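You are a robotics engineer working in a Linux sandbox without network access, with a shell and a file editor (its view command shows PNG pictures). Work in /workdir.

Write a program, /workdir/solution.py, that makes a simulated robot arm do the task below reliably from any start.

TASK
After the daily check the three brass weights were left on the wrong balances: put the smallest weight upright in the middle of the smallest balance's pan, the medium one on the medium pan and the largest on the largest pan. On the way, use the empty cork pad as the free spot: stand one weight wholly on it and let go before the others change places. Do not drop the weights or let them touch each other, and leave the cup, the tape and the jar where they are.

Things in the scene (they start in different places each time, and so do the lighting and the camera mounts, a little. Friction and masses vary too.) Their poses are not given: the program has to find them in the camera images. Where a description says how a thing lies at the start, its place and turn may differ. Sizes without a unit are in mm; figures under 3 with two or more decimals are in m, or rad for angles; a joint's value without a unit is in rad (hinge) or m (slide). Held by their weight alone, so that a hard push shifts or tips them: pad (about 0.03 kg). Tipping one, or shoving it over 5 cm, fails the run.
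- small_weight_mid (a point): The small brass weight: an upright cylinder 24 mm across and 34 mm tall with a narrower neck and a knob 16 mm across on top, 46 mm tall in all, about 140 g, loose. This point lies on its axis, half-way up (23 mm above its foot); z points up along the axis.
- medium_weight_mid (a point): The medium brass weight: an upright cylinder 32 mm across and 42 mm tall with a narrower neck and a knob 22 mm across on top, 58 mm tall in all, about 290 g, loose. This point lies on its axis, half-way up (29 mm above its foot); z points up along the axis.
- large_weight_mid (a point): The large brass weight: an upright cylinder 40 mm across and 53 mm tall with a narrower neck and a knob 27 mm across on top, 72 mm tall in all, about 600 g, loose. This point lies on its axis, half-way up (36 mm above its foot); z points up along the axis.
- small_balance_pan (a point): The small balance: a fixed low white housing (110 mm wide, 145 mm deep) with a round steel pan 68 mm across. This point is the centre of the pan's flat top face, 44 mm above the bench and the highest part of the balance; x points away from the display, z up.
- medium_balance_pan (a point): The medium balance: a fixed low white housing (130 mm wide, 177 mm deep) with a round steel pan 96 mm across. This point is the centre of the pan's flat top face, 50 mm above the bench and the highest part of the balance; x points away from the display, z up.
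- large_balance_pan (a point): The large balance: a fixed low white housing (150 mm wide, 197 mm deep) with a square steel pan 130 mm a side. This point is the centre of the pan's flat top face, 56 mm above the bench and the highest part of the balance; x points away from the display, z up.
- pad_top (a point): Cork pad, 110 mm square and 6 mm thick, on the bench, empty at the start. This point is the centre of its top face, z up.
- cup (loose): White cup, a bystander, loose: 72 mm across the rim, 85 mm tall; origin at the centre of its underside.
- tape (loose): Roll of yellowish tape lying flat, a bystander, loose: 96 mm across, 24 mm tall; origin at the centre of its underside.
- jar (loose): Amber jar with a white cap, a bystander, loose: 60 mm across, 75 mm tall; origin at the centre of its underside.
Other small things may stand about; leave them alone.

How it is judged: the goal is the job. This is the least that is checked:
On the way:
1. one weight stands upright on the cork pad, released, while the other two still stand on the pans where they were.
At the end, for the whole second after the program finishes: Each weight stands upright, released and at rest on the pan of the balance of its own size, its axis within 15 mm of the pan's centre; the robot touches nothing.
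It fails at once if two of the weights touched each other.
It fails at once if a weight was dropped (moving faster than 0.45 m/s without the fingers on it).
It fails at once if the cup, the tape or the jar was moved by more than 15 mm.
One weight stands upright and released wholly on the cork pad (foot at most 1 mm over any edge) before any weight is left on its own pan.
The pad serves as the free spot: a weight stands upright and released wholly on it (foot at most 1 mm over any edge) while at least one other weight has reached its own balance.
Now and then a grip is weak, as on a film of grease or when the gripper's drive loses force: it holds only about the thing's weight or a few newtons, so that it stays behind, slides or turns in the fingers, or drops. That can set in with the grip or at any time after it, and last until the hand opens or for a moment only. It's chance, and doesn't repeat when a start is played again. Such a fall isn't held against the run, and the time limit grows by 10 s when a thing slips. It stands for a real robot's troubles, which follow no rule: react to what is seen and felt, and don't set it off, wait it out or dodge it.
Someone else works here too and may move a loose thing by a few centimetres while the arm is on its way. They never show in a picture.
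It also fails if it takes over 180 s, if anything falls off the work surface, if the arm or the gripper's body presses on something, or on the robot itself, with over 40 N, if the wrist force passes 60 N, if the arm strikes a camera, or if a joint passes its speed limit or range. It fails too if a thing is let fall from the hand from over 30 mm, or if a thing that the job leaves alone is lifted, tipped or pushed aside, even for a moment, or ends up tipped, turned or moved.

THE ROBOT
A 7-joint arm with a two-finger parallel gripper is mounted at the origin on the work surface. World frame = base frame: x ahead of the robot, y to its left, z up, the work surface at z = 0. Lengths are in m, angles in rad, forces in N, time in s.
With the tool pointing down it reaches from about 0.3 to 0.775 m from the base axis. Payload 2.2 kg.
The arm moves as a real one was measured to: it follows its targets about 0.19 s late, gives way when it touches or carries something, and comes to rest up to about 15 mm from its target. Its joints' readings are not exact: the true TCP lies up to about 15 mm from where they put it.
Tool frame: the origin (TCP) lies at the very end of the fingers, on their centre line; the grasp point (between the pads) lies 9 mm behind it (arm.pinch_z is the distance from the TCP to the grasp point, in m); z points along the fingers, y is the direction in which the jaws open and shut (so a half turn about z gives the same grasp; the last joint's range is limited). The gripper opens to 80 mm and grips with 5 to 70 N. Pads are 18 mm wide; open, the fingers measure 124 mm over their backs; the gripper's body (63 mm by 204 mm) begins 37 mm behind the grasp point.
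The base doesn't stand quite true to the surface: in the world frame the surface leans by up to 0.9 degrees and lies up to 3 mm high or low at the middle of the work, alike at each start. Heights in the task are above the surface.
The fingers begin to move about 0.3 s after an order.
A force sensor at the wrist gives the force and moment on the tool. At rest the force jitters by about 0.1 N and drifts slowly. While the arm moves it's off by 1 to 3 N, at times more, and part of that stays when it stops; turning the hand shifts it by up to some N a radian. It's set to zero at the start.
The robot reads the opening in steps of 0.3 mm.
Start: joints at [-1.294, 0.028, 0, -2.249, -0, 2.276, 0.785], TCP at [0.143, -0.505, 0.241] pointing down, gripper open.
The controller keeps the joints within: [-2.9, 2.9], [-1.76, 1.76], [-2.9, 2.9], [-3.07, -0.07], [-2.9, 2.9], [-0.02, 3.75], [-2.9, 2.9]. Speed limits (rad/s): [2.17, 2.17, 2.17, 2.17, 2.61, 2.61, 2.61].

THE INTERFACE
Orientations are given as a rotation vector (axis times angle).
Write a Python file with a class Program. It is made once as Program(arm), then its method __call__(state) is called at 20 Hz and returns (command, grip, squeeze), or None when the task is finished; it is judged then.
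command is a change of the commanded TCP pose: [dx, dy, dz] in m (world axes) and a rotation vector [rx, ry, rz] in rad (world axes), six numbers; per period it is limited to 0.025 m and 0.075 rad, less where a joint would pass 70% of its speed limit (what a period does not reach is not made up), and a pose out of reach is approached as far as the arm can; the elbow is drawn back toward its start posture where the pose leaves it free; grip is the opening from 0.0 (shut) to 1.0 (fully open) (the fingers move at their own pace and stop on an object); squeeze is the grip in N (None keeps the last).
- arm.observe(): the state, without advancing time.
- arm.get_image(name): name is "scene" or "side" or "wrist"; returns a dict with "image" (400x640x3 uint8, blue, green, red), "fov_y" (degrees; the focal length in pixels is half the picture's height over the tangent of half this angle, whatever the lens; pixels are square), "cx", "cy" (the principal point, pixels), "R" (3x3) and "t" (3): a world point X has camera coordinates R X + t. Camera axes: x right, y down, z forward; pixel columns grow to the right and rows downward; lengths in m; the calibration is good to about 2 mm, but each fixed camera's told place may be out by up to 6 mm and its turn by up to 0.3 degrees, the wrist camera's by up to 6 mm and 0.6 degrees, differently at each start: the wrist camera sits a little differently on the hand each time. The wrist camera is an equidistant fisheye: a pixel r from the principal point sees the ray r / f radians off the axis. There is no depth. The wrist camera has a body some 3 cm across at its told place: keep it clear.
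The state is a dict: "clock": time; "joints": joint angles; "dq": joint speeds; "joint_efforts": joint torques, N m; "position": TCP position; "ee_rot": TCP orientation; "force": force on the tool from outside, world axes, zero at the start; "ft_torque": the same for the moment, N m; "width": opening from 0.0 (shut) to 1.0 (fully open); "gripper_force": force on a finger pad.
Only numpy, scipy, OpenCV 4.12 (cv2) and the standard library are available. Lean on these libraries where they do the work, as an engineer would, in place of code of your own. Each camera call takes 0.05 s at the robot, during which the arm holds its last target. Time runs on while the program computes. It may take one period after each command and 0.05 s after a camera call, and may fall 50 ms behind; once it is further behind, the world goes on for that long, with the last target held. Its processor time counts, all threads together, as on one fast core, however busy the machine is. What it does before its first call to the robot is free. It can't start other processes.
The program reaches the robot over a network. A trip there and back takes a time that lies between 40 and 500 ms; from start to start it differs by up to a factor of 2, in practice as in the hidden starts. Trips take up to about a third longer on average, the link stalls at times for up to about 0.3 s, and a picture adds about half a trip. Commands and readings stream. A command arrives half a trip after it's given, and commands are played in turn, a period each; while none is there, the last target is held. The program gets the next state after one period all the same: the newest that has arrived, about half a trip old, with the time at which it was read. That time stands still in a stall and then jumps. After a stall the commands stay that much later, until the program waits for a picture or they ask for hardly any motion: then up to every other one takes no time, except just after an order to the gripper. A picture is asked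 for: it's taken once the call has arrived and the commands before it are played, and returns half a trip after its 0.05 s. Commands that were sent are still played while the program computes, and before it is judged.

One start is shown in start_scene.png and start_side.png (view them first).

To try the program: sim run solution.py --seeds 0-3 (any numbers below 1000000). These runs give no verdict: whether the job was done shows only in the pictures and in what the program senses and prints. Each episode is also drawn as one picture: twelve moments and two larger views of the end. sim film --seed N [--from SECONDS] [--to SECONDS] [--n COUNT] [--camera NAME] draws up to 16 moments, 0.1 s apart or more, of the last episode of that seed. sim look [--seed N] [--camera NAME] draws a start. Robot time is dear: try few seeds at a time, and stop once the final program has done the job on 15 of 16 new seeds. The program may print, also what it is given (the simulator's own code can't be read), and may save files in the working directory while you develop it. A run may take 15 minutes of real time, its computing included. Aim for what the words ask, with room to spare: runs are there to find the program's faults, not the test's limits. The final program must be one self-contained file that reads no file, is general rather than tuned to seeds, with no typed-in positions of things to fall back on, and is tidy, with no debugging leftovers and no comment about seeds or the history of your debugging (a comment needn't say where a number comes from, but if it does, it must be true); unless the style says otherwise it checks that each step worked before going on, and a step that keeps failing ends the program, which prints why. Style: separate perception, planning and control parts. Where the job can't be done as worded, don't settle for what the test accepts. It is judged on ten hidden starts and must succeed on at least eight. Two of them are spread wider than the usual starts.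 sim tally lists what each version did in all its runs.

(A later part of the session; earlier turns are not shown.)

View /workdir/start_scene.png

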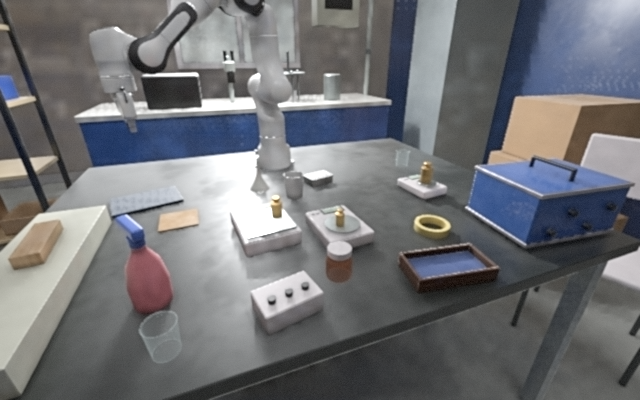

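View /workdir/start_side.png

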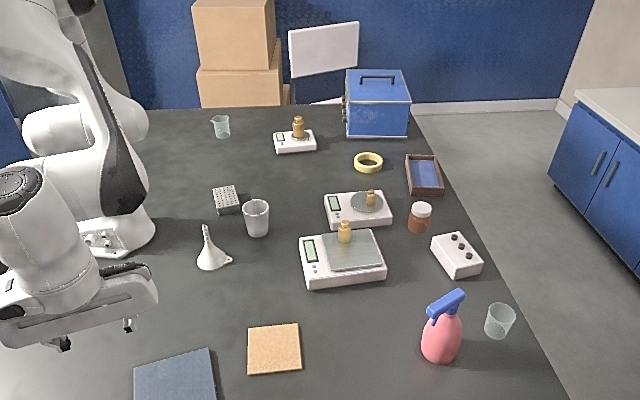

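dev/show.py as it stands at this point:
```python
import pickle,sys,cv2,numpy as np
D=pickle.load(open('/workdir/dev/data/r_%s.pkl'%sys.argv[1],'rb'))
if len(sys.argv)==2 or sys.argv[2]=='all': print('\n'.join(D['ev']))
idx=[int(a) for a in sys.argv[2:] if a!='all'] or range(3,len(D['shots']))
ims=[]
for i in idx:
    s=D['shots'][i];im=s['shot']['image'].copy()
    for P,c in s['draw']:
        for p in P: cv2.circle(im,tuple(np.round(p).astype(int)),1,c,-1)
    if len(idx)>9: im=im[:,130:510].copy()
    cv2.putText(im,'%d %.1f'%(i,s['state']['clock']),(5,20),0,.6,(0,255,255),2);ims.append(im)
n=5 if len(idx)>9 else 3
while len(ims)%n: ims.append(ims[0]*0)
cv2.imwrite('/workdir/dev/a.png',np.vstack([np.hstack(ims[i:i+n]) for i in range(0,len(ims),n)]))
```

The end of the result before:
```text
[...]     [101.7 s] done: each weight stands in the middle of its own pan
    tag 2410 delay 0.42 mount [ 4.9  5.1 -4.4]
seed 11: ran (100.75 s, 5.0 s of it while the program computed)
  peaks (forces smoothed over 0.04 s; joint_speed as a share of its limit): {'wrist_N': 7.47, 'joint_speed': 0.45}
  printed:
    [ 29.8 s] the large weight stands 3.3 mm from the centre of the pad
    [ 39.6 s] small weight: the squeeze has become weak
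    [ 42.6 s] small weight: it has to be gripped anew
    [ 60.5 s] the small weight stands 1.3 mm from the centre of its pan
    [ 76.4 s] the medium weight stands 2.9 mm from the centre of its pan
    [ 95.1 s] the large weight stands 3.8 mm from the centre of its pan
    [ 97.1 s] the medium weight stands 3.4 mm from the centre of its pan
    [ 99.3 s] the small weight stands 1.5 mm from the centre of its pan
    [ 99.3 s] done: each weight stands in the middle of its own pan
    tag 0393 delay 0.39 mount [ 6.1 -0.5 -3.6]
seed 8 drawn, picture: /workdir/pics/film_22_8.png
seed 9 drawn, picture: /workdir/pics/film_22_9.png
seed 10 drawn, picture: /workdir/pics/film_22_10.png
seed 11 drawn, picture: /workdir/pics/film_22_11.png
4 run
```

```bash
cd /workdir; python3 dev/show.py 2410 | grep -E "weight small|bal small|held|\*\*\*" | tail -24; python3 - <<'E'
import pickle
D=pickle.load(open('dev/data/r_2410.pkl','rb'));print(len(D['shots']))
E
python3 dev/t4.py 2863 4700 2410 0393; grep -nE "^(def|class) |^    def " solution.py | awk '{print $1,$2,$3}' | cut -d'(' -f1 | column -c 200
```

```bash
cd /workdir; cat dev/src/2_perc.py
```

```text
 21.02 #10 held [ 0.7  0.1 33.5] [ 0.2  0.4 34.4] [ -0.1  -0.8 -57. ]
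 25.37 #11 held [ 0.7  0.1 33.5] [ 1.   0.4 33.7] [ -0.1  -0.5 -57. ]
 32.85 *** the large weight stands 3.8 mm from the centre of the pad
 35.52 #13 weight small [648.4 142.9  55.3] 0.95 True tool [ 6.6 -3.8 67.4]
 37.27 #14 weight small [647.1 144.1  54.8] 0.97 True tool [-0.8 -0.1 14.6]
 40.32 #15 held [-2.3  0.1 15.1] [-2.9  0.1 16.3] [ -0.2  -0.1 -57. ]
 43.87    bal small [ 550.5 -149.7    1. ] 0.92
 43.87 #16 held [-2.3  0.1 15.1] [-2.9  0.1 15.9] [ -0.2  -0.2 -57. ]
 48.58    bal small [ 549.9 -150.5    2.5] 0.88
 48.58 #17 weight small [ 552.5 -151.4   46.1] 0.94 True tool [-3.7  0.5 81.7]
 48.58 *** the small weight stands 2.4 mm from the centre of its pan
 60.40 #20 held [ 0.7  0.  20.9] [ 0.6 -0.7 21.5] [ -0.3  -0.  -57. ]
 64.25 #21 held [ 0.7  0.  20.9] [ 0.5 -0.8 21.5] [ -0.2  -0.1 -57. ]
 69.24 *** the medium weight stands 0.9 mm from the centre of its pan
 75.46 *** large weight: the squeeze has become weak
 78.56 *** large weight: it has to be gripped anew
 87.40 #28 held [ 1.5 -0.  35.7] [-0.3  0.3 39.7] [  0.2  -0.8 -57. ]
 92.28 #29 held [ 1.5 -0.  35.7] [ 0.3  0.  39.1] [  0.2  -0.6 -57. ]
 97.71 *** the large weight stands 4.2 mm from the centre of its pan
 99.77    bal small [ 549.5 -151.6    2.4] 0.89
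 99.77 #31 weight small [ 556.6 -153.1   46.2] 0.92 True tool [-15.8   1.8  83.2]
 99.77 *** the small weight stands 7.2 mm from the centre of its pan
101.72 *** the medium weight stands 1.4 mm from the centre of its pan
101.72 *** done: each weight stands in the middle of its own pan
33
t 3.79697585105896
2863 cal 0.81 bal [[0.88, 0.44], [0.99, 0.45], [0.96, 0.34], [0.0, 0.0]] w [[0.93, 0.73], [0.85, 0.43], [0.91, 0.75]] close 0.86 0.92 
 [0.6 0.1 0.1 0.8 0.3 0.2 0.1 0.2 0.2 0.2 0.2]
t 3.613886833190918
4700 cal 0.78 bal [[0.65, 0.41], [0.99, 0.54], [0.98, 0.56], [0.0, 0.0], [0.0, 0.0], [0.0, 0.0]] w [[0.95, 0.71], [0.84, 0.52], [0.9, 0.74]] close 0.63 0.85 
 [0.  4.7 0.7 0.7 0.6 0.5 0.7 0.1 0.2 0.  0.4]
t 3.762559175491333
2410 cal 0.83 bal [[0.92, 0.41], [0.92, 0.42], [0.86, 0.44], [0.0, 0.0], [0.0, 0.0], [0.0, 0.0], [0.0, 0.0], [0.0, 0.0]] w [[0.94, 0.7], [0.9, 0.48], [0.94, 0.68]] close 0.86 0.89 
 [0.2 0.4 0.2 0.1 0.1 0.1 0.  0.1 0.1]
t 3.475087881088257
0393 cal 0.83 bal [[0.95, 0.37], [0.91, 0.41], [0.8, 0.4]] w [[0.91, 0.78], [0.9, 0.51], [0.91, 0.73]] close 0.85 0.93 
 [ 0.4  1.4  0.1  0.7  0.3  0.2  0.3  0.4 27.   0.2  0.1  0.1  0.1]
bash: column: command not found
```

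```text
# ======================================================================================================
# Perception
# ======================================================================================================

class View:
    """One picture with its camera. A wrist view also knows the tool's pose and where the hand hides things."""

    def __init__(self, shot, camera=None, tool=None, opening=FULL_OPENING):
        self.camera = camera or told_camera(shot)
        self.tool = tool
        self.fisheye = tool is not None
        self.size = shot["image"].shape[:2]
        self.focal = self.size[0] / 2 / np.tan(np.radians(shot["fov_y"]) / 2)
        self.centre = np.array([shot["cx"], shot["cy"]])
        self._split_colours(shot["image"])
        self.hidden = self._hand_mask(opening) if self.fisheye else np.zeros(self.size, bool)

    def _split_colours(self, image):
        """Colour channels, each scaled to fall by about one unit or more across the edge it is meant for."""
        sample = image[::8, ::8].reshape(-1, 3).astype(np.float32) + 1
        neutral = sample[np.ptp(sample, axis=1) < 0.2 * sample.max(axis=1)]
        cast = np.median(neutral / neutral.mean(axis=1, keepdims=True), axis=0) if len(neutral) else np.ones(3)
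        b, g, r = cv2.split(cv2.GaussianBlur(image.astype(np.float32), (0, 0), 0.8) / cast.astype(np.float32))
        self.grey = (b + g + r) / 3
        level = self.grey + 15
        self.gold, self.green = ((r + g) / 2 - b) / level, (g - np.maximum(r, b)) / level
        self.tint = np.dstack([b - r, g - (r + b) / 2]) / level[..., None]
        self.glare = np.minimum(r, g) > 228
        self.chroma = (np.maximum(np.maximum(b, g), r) - np.minimum(np.minimum(b, g), r)) / level
        warmth = np.minimum(self.gold, 0.3) - 3 * np.maximum(self.green, 0)
        self.channels = {"housing": self.grey / 30, "display": self.green / 0.03 + self.grey / 120,
                         "cork": (r - b) / 20, "brass": warmth / 0.08}
        self.warm = warmth > 0.15
        self.brass = self.warm.copy()

    def learn_pan_tint(self, pan, housing):
        """Steel differs from white plastic by a faint tint, which unlike brightness is not changed by shadows.

        pan, housing: points on each.
        """
        tints = []
        for points in (pan, housing):
            pixels = self.project(points)
            pixels = pixels[~self.lookup(self.hidden | self.warm, pixels, True)]
            tints.append(np.median(sample_image(self.tint, pixels[None])[0], axis=0) if len(pixels) else np.zeros(2))
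        contrast = tints[0] - tints[1]
        scale = 3 * contrast / max(np.linalg.norm(contrast), 0.025) ** 2
        self.channels["pan"] = self.tint[..., 0] * scale[0] + self.tint[..., 1] * scale[1] - self.grey / 90

    def discount_cork(self, pad):
        """Brass and cork are both warm: over the pad, only what is more golden than the cork is brass."""
        region = np.zeros(self.size, np.uint8)
        self.paint(region, pad.out(box_corners((-PAD_HALF, PAD_HALF), (-PAD_HALF, PAD_HALF), (0, PAD_TOP))))
        seen = (region > 0) & self.warm & ~self.hidden
        if np.count_nonzero(seen) < 100:
            return
        rim = seen & (cv2.distanceTransform(region, cv2.DIST_L2, 3) < 0.12 * np.sqrt(np.count_nonzero(region)))
        cork = np.percentile(self.gold[rim if rim.any() else seen], 70)
        region = grown(region, 8)
        excess = self.gold[region] - cork
        self.channels["brass"][region] = np.clip(excess, 0, 0.2) / 0.05
        self.brass[region] = excess > 0.05

    def _hand_mask(self, opening):
        mask = np.zeros(self.size, np.uint8)
        for side in (-1, 1):
            inner = opening / 2
            tip = box_corners((-0.01, 0.01), side * (inner + np.array([-0.001, 0.016])), (0, -0.02))
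            root = box_corners((-0.012, 0.012), side * (inner + np.array([0.007, 0.028])), (-0.044,))
            self.paint(mask, self.tool.out(tip))
            self.paint(mask, self.tool.out(np.vstack([tip[1::2], root])))
        body = self.project(self.tool.out(np.linspace((0.018, -0.12, -0.046), (0.018, 0.12, -0.046), 15)))
        below = body[::-1] * [1, 0] + [0, 2 * self.size[0]]
        cv2.fillPoly(mask, [np.int32(np.vstack([body, below]))], 1)
        return mask > 0

    def project(self, points):
        local = self.camera.into(points)
        if self.fisheye:
            off_axis = np.hypot(local[..., 0], local[..., 1]) + 1e-12
            scale = np.arctan2(off_axis, local[..., 2]) / off_axis
        else:
            scale = 1 / np.maximum(local[..., 2], 1e-3)
        return self.centre + self.focal * local[..., :2] * scale[..., None]

    def on_plane(self, pixels, z):
        """Where the rays of these wrist-camera pixels meet the level plane at height z."""
        offset = (np.asarray(pixels, float) - self.centre) / self.focal
        angle = np.linalg.norm(offset, axis=-1, keepdims=True)
        rays = np.concatenate([unit(offset) * np.sin(angle), np.cos(angle)], axis=-1) @ self.camera.R.T
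        return self.camera.p + rays * (z - self.camera.p[2]) / np.minimum(rays[..., 2:], -0.05)

    def lookup(self, mask, pixels, outside=False):
        col, row = np.rint(pixels[..., 0]).astype(int), np.rint(pixels[..., 1]).astype(int)
        inside = (col >= 2) & (col < self.size[1] - 2) & (row >= 2) & (row < self.size[0] - 2)
        return np.where(inside, mask[row * inside, col * inside], outside)

    def paint(self, mask, points):
        """Fill the outline of a convex solid into the mask."""
        pixels = np.int32(np.rint(np.clip(self.project(points), -4000, 4000) * 8))
        cv2.fillConvexPoly(mask, cv2.convexHull(pixels), 1, shift=3)

    def blobs(self, mask, min_area):
        """Outlines (arrays of pixels) of the mask's patches."""
        mask = cv2.morphologyEx(np.uint8(mask & ~self.hidden), cv2.MORPH_OPEN, np.ones((3, 3), np.uint8))
        outlines, _ = cv2.findContours(mask, cv2.RETR_EXTERNAL, cv2.CHAIN_APPROX_NONE)
        return [outline[:, 0] for outline in outlines if cv2.contourArea(outline) >= min_area]


def told_camera(shot):
    return Pose(np.array(shot["t"]), np.array(shot["R"])).inverse()


def sample_image(image, pixels):
    return cv2.remap(image, np.float32(pixels), None, cv2.INTER_LINEAR, borderMode=cv2.BORDER_REPLICATE)


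class WristCamera:
    """Makes wrist views, with the camera's place on the hand corrected from the fingertips it sees."""

    def __init__(self, shot, tool):
        self.told_mount = tool.inverse() @ told_camera(shot)
        self.mount = self.told_mount

    def view(self, shot, opening=FULL_OPENING):
        tool = told_camera(shot) @ self.told_mount.inverse()
        return View(shot, tool @ self.mount, tool, opening)

    def calibrate(self, shots):
        """Lay the fingertips' edges on the edges that stay put in these pictures. Returns the match, 0 to 1."""
        tensor = 0
        for shot in shots:
            grey = cv2.GaussianBlur(np.log(shot["image"].mean(axis=2, dtype=np.float32) + 20), (0, 0), 1.0)
            gy, gx = np.gradient(grey)
            tensor = tensor + np.dstack([gx * gx, 2 * gx * gy, gy * gy]) / (gx * gx + gy * gy + 0.03 ** 2)[..., None]
        tensor = cv2.GaussianBlur(tensor / len(shots), (0, 0), 0.8)
        edges = np.vstack([FINGERTIP_EDGES, FINGERTIP_EDGES * [1, -1, 1]])
        along = np.linspace(0.15, 0.85, 6)[:, None, None]
        points = (edges[:, 0] * (1 - along) + edges[:, 1] * along).reshape(-1, 3)
        tangents = np.tile(unit(edges[:, 1] - edges[:, 0]), (len(along), 1))
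        view = View(shots[0], self.told_mount, Pose.level((0, 0, 0)))
        tx, ty = unit(view.project(points + 1e-3 * tangents) - view.project(points)).T
        across = np.c_[ty * ty, -tx * ty, tx * tx]

        def match(shifts):
            return (sample_image(tensor, view.project(points - shifts[:, None])) * across).sum(axis=2).mean(axis=1)

        # The grid is fine across the line of sight to the fingertips and coarse along it.
        sight = unit(points.mean(axis=0) * [1, 0, 1] - self.told_mount.p * [1, 0, 1])
        axes = np.array([[0, 1, 0], np.cross([0, 1, 0], sight), sight])
        fine, coarse = np.linspace(-0.009, 0.009, 31), np.linspace(-0.009, 0.009, 13)
        grid = box_corners(fine, fine, coarse) @ axes
        start = np.r_[grid[match(grid).argmax()], 0] * 1e3

        def mount(x):
            return self.told_mount.nudged(np.array([x[0], x[1], x[2], 0, 0, 5 * x[3]]) * 1e-3)

        def mismatch(x):
            view.camera = mount(x)
            return -(sample_image(tensor, view.project(points)[None])[0] * across).sum(axis=1).mean()

        best = minimize(mismatch, start, method="Nelder-Mead", options={
            "initial_simplex": np.vstack([start, start + 0.5 * np.eye(4)]), "xatol": 0.05, "fatol": 1e-3})
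        self.mount = mount(best.x)
        return -best.fun


# ---- Outlines: lists of (points in the thing's frame, outward normals in the picture, colour channel) ----

def outline_part(view, pose, points, outward, channel):
    """A part of an outline that lies in a level face of the thing."""
    pixels = view.project(pose.out(points))
    tangent = view.project(pose.out(points + 1e-3 * np.cross(UP, outward))) - pixels
    normals = unit(tangent[:, ::-1] * [1, -1])
    side = np.sign(((view.project(pose.out(points + 1e-3 * outward)) - pixels) * normals).sum(axis=1))
    return points, normals * side[:, None], channel


def rectangle(x0, x1, y0, y1, z, count):
    """Points along a level rectangle's sides, with their outward directions."""
    corners = np.array([(x0, y0, z), (x1, y0, z), (x1, y1, z), (x0, y1, z)])
    along = np.linspace(0.1, 0.9, count)[:, None]
    points = np.vstack([corners[i - 1] * (1 - along) + corners[i] * along for i in range(4)])
    return points, np.repeat([(-1.0, 0, 0), (0, -1, 0), (1, 0, 0), (0, 1, 0)], count, axis=0)


def display_centre(shape):
    return np.array([shape.back - shape.depth + 0.0195, 0.12 * shape.width, shape.housing_top + 0.001])


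def balance_outline(shape):
    housing, outward = rectangle(shape.back - shape.depth, shape.back, -shape.width / 2, shape.width / 2,
                                 shape.housing_top, 16)
    x, y, z = display_centre(shape)
    display = rectangle(x - 0.010, x + 0.010, y - 0.225 * shape.width, y + 0.225 * shape.width, z, 7)
    half = shape.pan_half
    pan = (rectangle(-half, half, -half, half, shape.pan_top, 12) if shape.square
           else (circle(half, shape.pan_top, 48), circle(1, 0, 48)))

    def outline(view, pose):
        # Where a side of the housing faces the camera, its top edge is white on white.
        sharp = ((pose.into(view.camera.p) - housing) * outward).sum(axis=1) < 0
        return [outline_part(view, pose, housing[sharp], outward[sharp], "housing"),
                outline_part(view, pose, *display, "display"), outline_part(view, pose, *pan, "pan")]
    return outline


def pad_outline(view, pose):
    points, outward = rectangle(-PAD_HALF, PAD_HALF, -PAD_HALF, PAD_HALF, PAD_TOP, 14)
    points[((pose.into(view.camera.p) - points) * outward).sum(axis=1) > 0, 2] = 0
    return [outline_part(view, pose, points, outward, "cork")]


def weight_solids(shape):
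    """The cylinder, the neck and the knob, each as the points of a convex solid."""
    knob_foot = (shape.shoulder + shape.height) / 2
    body = [circle(shape.radius, z) for z in (0, shape.shoulder - 0.001)]
    neck = [circle(0.7 * shape.knob_radius, z) for z in (shape.shoulder, knob_foot)]
    knob = [circle(shape.knob_radius, knob_foot), circle(shape.knob_radius, shape.height - 0.002),
            circle(shape.knob_radius - 0.002, shape.height)]
    return [np.vstack(rings) for rings in (body, neck, knob)]


def weight_outline(shape):
    body, _, knob = weight_solids(shape)
    points = np.vstack([body, knob])

    def outline(view, pose):
        pixels = view.project(pose.out(points))
        hull = cv2.convexHull(np.float32(pixels), returnPoints=False)[:, 0]
        edge_points, normals = [], []
        for i, j in zip(hull, np.roll(hull, 1)):
            if (i < len(body)) != (j < len(body)):
                continue
            chord = pixels[j] - pixels[i]
            normal = unit(np.array([chord[1], -chord[0]]))
            normal *= np.sign(normal @ (pixels[i] - pixels.mean(axis=0)))
            count = int(np.linalg.norm(points[j] - points[i]) / 0.003) + 1
            for along in (np.arange(count) + 0.5) / count:
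                edge_points.append(points[i] * (1 - along) + points[j] * along)
                normals.append(normal)
        return [(np.array(edge_points), np.array(normals), "brass")]
    return outline


def weight_mask(view, shape, pose):
    mask = np.zeros(view.size, np.uint8)
    for solid in weight_solids(shape):
        view.paint(mask, pose.out(solid))
    return mask > 0


def fit_outline(view, outline, guess, spread, reaches, hidden):
    """Move a thing until its outline lies on the picture's edges.

    spread: how far the guess may be out in each of the six freedoms. reaches: how far to look for an edge
    in each round, in pixels. Returns the pose and the share of the visible outline that lies on an edge.
    """
    spread, step, support = np.array(spread), np.zeros(6), 0.0
    for reach in reaches:
        pose = guess.nudged(step * spread)
        offsets = np.arange(-reach, reach + 0.1, 0.5)
        matches, visible_count = [], 0
        for points, normals, channel in outline(view, pose):
            if not len(points):
                continue
            pixels = view.project(pose.out(points))
            profile = sample_image(view.channels[channel], pixels[:, None] + offsets[:, None] * normals[:, None])
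            fall = -np.gradient(profile, 0.5, axis=1)
            best = (fall * np.exp(-0.5 * (offsets / reach) ** 2)).argmax(axis=1)
            edges = pixels + offsets[best, None] * normals
            visible = ~view.lookup(hidden, pixels, True)
            found = visible & ~view.lookup(hidden, edges, True) & (fall[np.arange(len(best)), best] > 0.2)
            matches.append((points[found], normals[found], edges[found]))
            visible_count += visible.sum()
        if sum(len(match[0]) for match in matches) < 12:
            return guess, 0.0
        points, normals, edges = map(np.vstack, zip(*matches))

        def gaps(x):
            return ((view.project(guess.nudged(x * spread).out(points)) - edges) * normals).sum(axis=1)

        def residuals(x):
            gap = gaps(x)
            return np.r_[0.5 * gap / (1 + (4 * gap / reach) ** 2) ** 0.35, x]

        step = least_squares(residuals, step, method="lm", max_nfev=40, ftol=1e-3).x
        support = (np.abs(gaps(step)) < 1.8).sum() / visible_count
    return guess.nudged(step * spread), support


def grown(mask, pixels):
    return cv2.dilate(np.uint8(mask), np.ones((2 * pixels + 1,) * 2, np.uint8)) > 0


# ---- Balances and pad ----

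def fit_balance(view, name, guess):
< truncated lines 299-337 >
... < long < 0.085 and 0.012 < short < 0.032 and np.hypot(*centre) < 0.85:
                    sightings.append((view, centre, direction))
    displays = []
    for sighting in sorted(sightings, key=lambda s: flat_distance(s[0].tool.p, s[1])):
        same = next((d for d in displays if flat_distance(d[0][1], sighting[1]) < 0.07), None)
        if same is None:
            displays.append([sighting])
        elif all(view is not sighting[0] for view, _, _ in same):
            same.append(sighting)
    return displays


def balance_guesses(view, shape, centre, direction):
    """The poses of a balance with this display for which its housing would be white."""
    for yaw in (direction + np.pi / 2, direction - np.pi / 2):
        guess = Pose.level((*centre, 0), yaw)
        guess.p = guess.out(-display_centre(shape) * [1, 1, 0])
        top = box_corners(display_centre(shape)[0] + np.array([0.025, 0.04]), np.linspace(-0.04, 0.04, 5),
                          (shape.housing_top,))
        if np.median(view.lookup(view.grey, view.project(guess.out(top)), 0)) > 1.2 * np.median(view.grey[::8, ::8]):
            yield guess


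def find_balances(views):
    """Each display proposes a balance; the outline that fits around it tells which one."""
    displays = find_displays(views)
    if len(displays) < len(BALANCES):
        raise StepFailed(f"only {len(displays)} balance displays are in sight")
    scores, poses = np.zeros((len(BALANCES), len(displays))), {}
    for column, sightings in enumerate(displays):
        for view, centre, direction in sightings[:2]:
            for row, (name, shape) in enumerate(BALANCES.items()):
                for guess in balance_guesses(view, shape, centre, direction):
                    pose, support = fit_balance(view, name, guess)
                    score = support - 10 * max(0, abs(pose.p[2]) - 0.012) - 0.2 * flat_distance(view.tool.p, pose.p)
                    if score > scores[row, column]:
                        scores[row, column], poses[name, column] = score, pose
    balances = {}
    for name, row, column in zip(BALANCES, *linear_sum_assignment(scores, maximize=True)):
        if scores[row, column] > 0.5:
            pose = poses[name, column]
            balances[name] = refind_balance(min(views, key=lambda v: flat_distance(v.tool.p, pose.p)), name, pose)
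        if balances.get(name) is None or sum(flat_distance(p.p, balances[name].p) < 0.1 for p in balances.values()) > 1:
            raise StepFailed(f"the {name} balance was not recognised")
    return balances


def find_pad(view, known=None, covered=False):
    """The pad's pose and the support for it. covered: a mask of what a weight hides."""
    bench_z = 0.0 if known is None else known.p[2]
    guesses, best = [] if known is None else [known], (None, 0.0)
    for blob in view.blobs(view.warm & np.logical_not(covered), 300):
        centre, long, short, direction = plane_rectangle(view, blob, bench_z + PAD_TOP)
        pad_sized = 1.6 * PAD_HALF < short <= long < 2.4 * PAD_HALF
        if pad_sized and (known is None or flat_distance(centre, known.p) < 0.12):
            guesses.append(Pose.level((*centre, bench_z), direction))
    for guess in guesses:
        pose, support = fit_outline(view, pad_outline, guess, (0.01, 0.01, 0.005, 0.012, 0.012, 0.1),
                                    (16, 10, 6, 4, 3), view.hidden | covered)
        middle = view.project(pose.out(circle(0.6 * PAD_HALF, PAD_TOP)))
        if support > best[1] and abs(pose.p[2] - bench_z) < 0.02 and view.lookup(view.warm, middle).mean() > 0.7:
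            best = pose, support
    return best


def survey_pad(views):
    """The pad, from the view that shows it best."""
    found = [(support - 0.5 * flat_distance(view.tool.p, pose.p), pose)
             for view in views for pose, support in [find_pad(view)] if support > 0.6]
    if not found:
        raise StepFailed("the cork pad is not in sight")
    return max(found, key=lambda item: item[0])[1]


# ---- Weights ----

def is_upright(pose):
    return pose.R[2, 2] > 0.9


def weight_middle(name, pose):
    return pose.out(0.43 * WEIGHTS[name].height * UP)


def standing_guess(view, shape, near):
    """The upright pose closest to a point in which the weight would be all brass; copes with merged patches."""
    steps = np.linspace(-0.048, 0.048, 25)
    shifts = box_corners(steps, steps, (0,))
    skin = np.vstack(weight_solids(shape))[::4] * [0.85, 0.85, 1]
    filled = view.lookup(view.brass | view.hidden, view.project(near + shifts[:, None] + skin)).mean(axis=1)
    return Pose.level(near + shifts[np.argmax(filled - 3 * np.linalg.norm(shifts, axis=1))])


def weight_guesses(view, blob, shape, scene, lying):
    """Poses, on each surface in turn, in which the weight would cover this patch."""
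    moments = cv2.moments(blob)
    centroid = np.array([moments["m10"], moments["m01"]]) / moments["m00"]
    for z in scene.surface_levels(view.on_plane(centroid, 0.05)):
        foot = view.on_plane(centroid, z + 0.5 * shape.height) - 0.5 * shape.height * UP
        if scene.is_surface(foot):
            yield Pose.level(foot)
        middle = view.on_plane(centroid, z + shape.radius)
        if lying and scene.is_surface(middle - shape.radius * UP):
            direction = plane_rectangle(view, blob, z + shape.radius)[3]
            for yaw in (direction, direction + np.pi):
                pose = Pose(middle, Rotation.from_euler("yz", (np.pi / 2, yaw)).as_matrix())
                yield Pose(pose.out(-0.45 * shape.height * UP), pose.R)


def overlap(view, shape, pose):
    """How well the weight would fill the brass that is seen at and closely around it, 0 to 1."""
    model = weight_mask(view, shape, pose)
    margin = int(0.6 * view.focal * shape.radius / np.linalg.norm(pose.p - view.camera.p))
    patch = view.brass & grown(model, margin) & ~view.hidden
    model &= ~view.hidden & (view.brass | ~view.glare)
    return np.count_nonzero(model & patch) / max(np.count_nonzero(model | patch), 200)


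def find_weight(view, name, scene, near, radius, lying=False):
    """The weight's pose within radius of a point, and how well that fits the picture (0 to 1)."""
    shape, best = WEIGHTS[name], (None, 0.0)
    others = [weight_middle(other, pose) for other, pose in scene.weights.items() if other != name]
    guesses = [Pose.level(near), standing_guess(view, shape, near)]
    closed = cv2.morphologyEx(np.uint8(view.brass), cv2.MORPH_CLOSE, np.ones((5, 5), np.uint8))
    for blob in view.blobs(closed > 0, 80):
        guesses += weight_guesses(view, blob, shape, scene, lying)
    for guess in guesses:
        if flat_distance(guess.p, near) > radius or overlap(view, shape, guess) < 0.3:
            continue
        turn = 1e-4 if is_upright(guess) else 0.2
        pose, support = fit_outline(view, weight_outline(shape), guess, (0.008, 0.008, 0.001, 0.004, 0.004, turn),
                                    (12, 8, 5, 3), view.hidden)
        score = 0.7 * overlap(view, shape, pose) + 0.3 * support
        if score > best[1] and all(flat_distance(weight_middle(name, pose), p) > 0.035 for p in others):
            best = pose, score
    return best


def find_weights_on_pans(views, scene):
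    """Tell by size which weight stands on which pan."""
    scores, poses = np.zeros((len(WEIGHTS), len(BALANCES))), {}
    for column, (pan, balance) in enumerate(scene.balances.items()):
        for view in sorted(views, key=lambda v: flat_distance(v.tool.p, balance.p))[:2]:
            pose, support = fit_balance(view, pan, balance)
            local = Scene({pan: pose if support > 0.5 else balance}, scene.pad)
            view.discount_cork(scene.pad)
            for row, name in enumerate(WEIGHTS):
                pose, score = find_weight(view, name, local, local.spot(pan), 1.5 * BALANCES[pan].pan_half)
                if score > scores[row, column]:
                    scores[row, column], poses[name, column] = score, pose
    weights = {}
    for name, row, column in zip(WEIGHTS, *linear_sum_assignment(scores, maximize=True)):
        if scores[row, column] < 0.55:
            raise StepFailed(f"the {name} weight was not found on a pan")
        weights[name] = poses[name, column]
    return weights


def fit_held_weight(view, name, in_hand):
    """The held weight's pose in the tool frame, allowing for its having slid or turned; None if it is not seen."""
    shape, best = WEIGHTS[name], (None, 0.55)
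    for slide, turn in ((0, 0), (0.012, 0), (0.024, 0), (0.006, 0.3), (0.006, -0.3)):
        guess = view.tool @ Pose(np.zeros(3), Rotation.from_euler("y", turn).as_matrix()) @ in_hand
        guess.p = guess.p - slide * UP
        pose, support = fit_outline(view, weight_outline(shape), guess, (0.002, 0.002, 0.008, 0.04, 0.04, 1e-4),
                                    (16, 10, 6, 4), view.hidden)
        if support > best[1]:
            best = view.tool.inverse() @ pose, support + 0.08
        if support > 0.85:
            break
    return best[0]


# ---- The scene as a whole ----

CELL, TALLEST = 0.01, 0.27
GRID_X, GRID_Y = np.arange(0.15, 0.95, CELL), np.arange(-0.75, 0.75, CELL)
GRID = np.stack(np.meshgrid(GRID_X, GRID_Y, [0.0], indexing="ij"), axis=-1)[:, :, 0]


def cell_of(point):
    index = np.rint((np.asarray(point)[..., :2] - (GRID_X[0], GRID_Y[0])) / CELL).astype(int)
    return tuple(np.moveaxis(np.clip(index, 0, np.array(GRID.shape[:2]) - 1), -1, 0))


def bench_mask(view):
    """Bare bench: the large colourless regions that no edge encloses."""
    gy, gx = np.gradient(cv2.GaussianBlur(np.log(view.grey + 10), (0, 0), 0.8))
    smooth = (np.hypot(gx, gy) < 0.028) & (view.chroma < 0.12) & ~view.hidden
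    labels, count = ndimage.label(ndimage.binary_opening(smooth, iterations=2))
    index = np.arange(count + 1)
    areas = np.bincount(labels.ravel())
    dark = ndimage.mean(view.grey, labels, index) < 1.6 * np.median(view.grey[smooth])
    return grown(((areas > 2500) & dark & (index > 0))[labels], 2)


def carve_heights(views):
    """How high things may stand in each cell: a point is empty if cameras see bare bench through it.

    Low down two cameras must agree, because a grey cup or funnel can pass for bench in one picture.
    """
    levels = np.arange(0.005, 0.18, 0.015)
    points = GRID[:, :, None] + levels[:, None] * UP
    votes = sum(view.lookup(bench_mask(view), view.project(points)).astype(int) for view in views)
    solid_levels = np.cumprod(votes < np.where(levels < 0.11, 2, 1), axis=2).sum(axis=2)
    return ndimage.grey_opening(np.r_[0, levels + 0.01][solid_levels], size=2)


class Scene:
    """What is known about the bench: the balances, the pad, the weights and the height of all else."""

    def __init__(self, balances, pad):
        self.balances, self.pad = balances, pad
        self.weights = {}
        self.clutter = np.zeros(GRID.shape[:2])

    def spot(self, place):
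        """The centre of the top face of a pan or of the pad."""
        return self.pad.out(PAD_TOP * UP) if place == "pad" else self.balances[place].out(BALANCES[place].pan_top * UP)

    def covers(self, place, points, margin=0.0):
        """Whether points lie over a pan or the pad, grown by margin."""
        local = np.abs((self.pad if place == "pad" else self.balances[place]).into(points)[..., :2])
        if place == "pad":
            return local.max(axis=-1) < PAD_HALF + margin
        shape = BALANCES[place]
        return (local.max(axis=-1) if shape.square else np.linalg.norm(local, axis=-1)) < shape.pan_half + margin

    def over_housing(self, name, points, margin=0.0):
        shape, local = BALANCES[name], self.balances[name].into(points)
        return ((np.abs(local[..., 0] - shape.back + shape.depth / 2) < shape.depth / 2 + margin)
                & (np.abs(local[..., 1]) < shape.width / 2 + margin))

    def places_near(self, point):
        return ([name for name in self.balances if self.over_housing(name, point, 0.015)]
                + ["pad"] * bool(self.covers("pad", point, 0.06)))

    def bench_z(self, points):
        """Height of the bench, taken from the nearest of the things that stand on it."""
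        feet = np.array([pose.p for pose in (*self.balances.values(), self.pad)])
        nearness = 1 / (((np.asarray(points)[..., None, :2] - feet[:, :2]) ** 2).sum(axis=-1) ** 2 + 1e-9)
        return nearness @ feet[:, 2] / nearness.sum(axis=-1)

    def surface_z(self, points, margin=0.0):
        """Height of the known surface (bench, pad, housing or pan) under points."""
        z = np.where(self.covers("pad", points, margin), self.spot("pad")[2], self.bench_z(points))
        for name, pose in self.balances.items():
            z = np.where(self.over_housing(name, points, margin), pose.p[2] + BALANCES[name].housing_top, z)
            z = np.where(self.covers(name, points, margin), self.spot(name)[2], z)
        return z

    def surface_levels(self, point):
        levels = [self.bench_z(point)]
        if self.covers("pad", point, 0.08):
            levels.append(self.spot("pad")[2])
        for name, pose in self.balances.items():
            if self.over_housing(name, point, 0.05):
                levels += [self.spot(name)[2], pose.p[2] + BALANCES[name].housing_top]
        return levels

    def is_surface(self, point):
        return any(abs(self.surface_z(point, margin) - point[2]) < 0.003 for margin in (-0.006, 0.006))

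    def map_clutter(self, views):
        self.clutter = carve_heights(views)
        known = np.any([self.over_housing(name, GRID, 0.015) for name in self.balances], axis=0)
        self.clutter[known | self.covers("pad", GRID, 0.015)] = 0
        # Things may overhang their foot: a cup's rim a little, a spray bottle's head more (and its top is unsure).
        self.clutter[self.clutter > 0.16] = TALLEST
        for height, cells in ((0.065, 3), (0.16, 7)):
            tall = np.where(self.clutter > height, self.clutter, 0)
            disc = cv2.getStructuringElement(cv2.MORPH_ELLIPSE, (cells, cells))
            self.clutter = np.maximum(self.clutter, cv2.dilate(tall, disc))
        self.clutter[np.any([self.covers(place, GRID) for place in (*self.balances, "pad")], axis=0)] = 0

    def things(self, without=None, clutter=True):
        """Height map of everything that must not be touched, one weight left out."""
        heights = self.clutter * clutter
        for name, pose in self.weights.items():
            if name != without:
                shape = WEIGHTS[name]
                reach = shape.radius if is_upright(pose) else 0.65 * shape.height
                cells = np.linalg.norm((GRID - weight_middle(name, pose))[..., :2], axis=-1) < reach + CELL / 2
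                heights[cells] = np.maximum(heights[cells], pose.out(np.vstack(weight_solids(shape)))[:, 2].max())
        return heights

    def heights(self, without=None, clutter=True):
        return np.maximum(self.things(without, clutter), self.surface_z(GRID))
```

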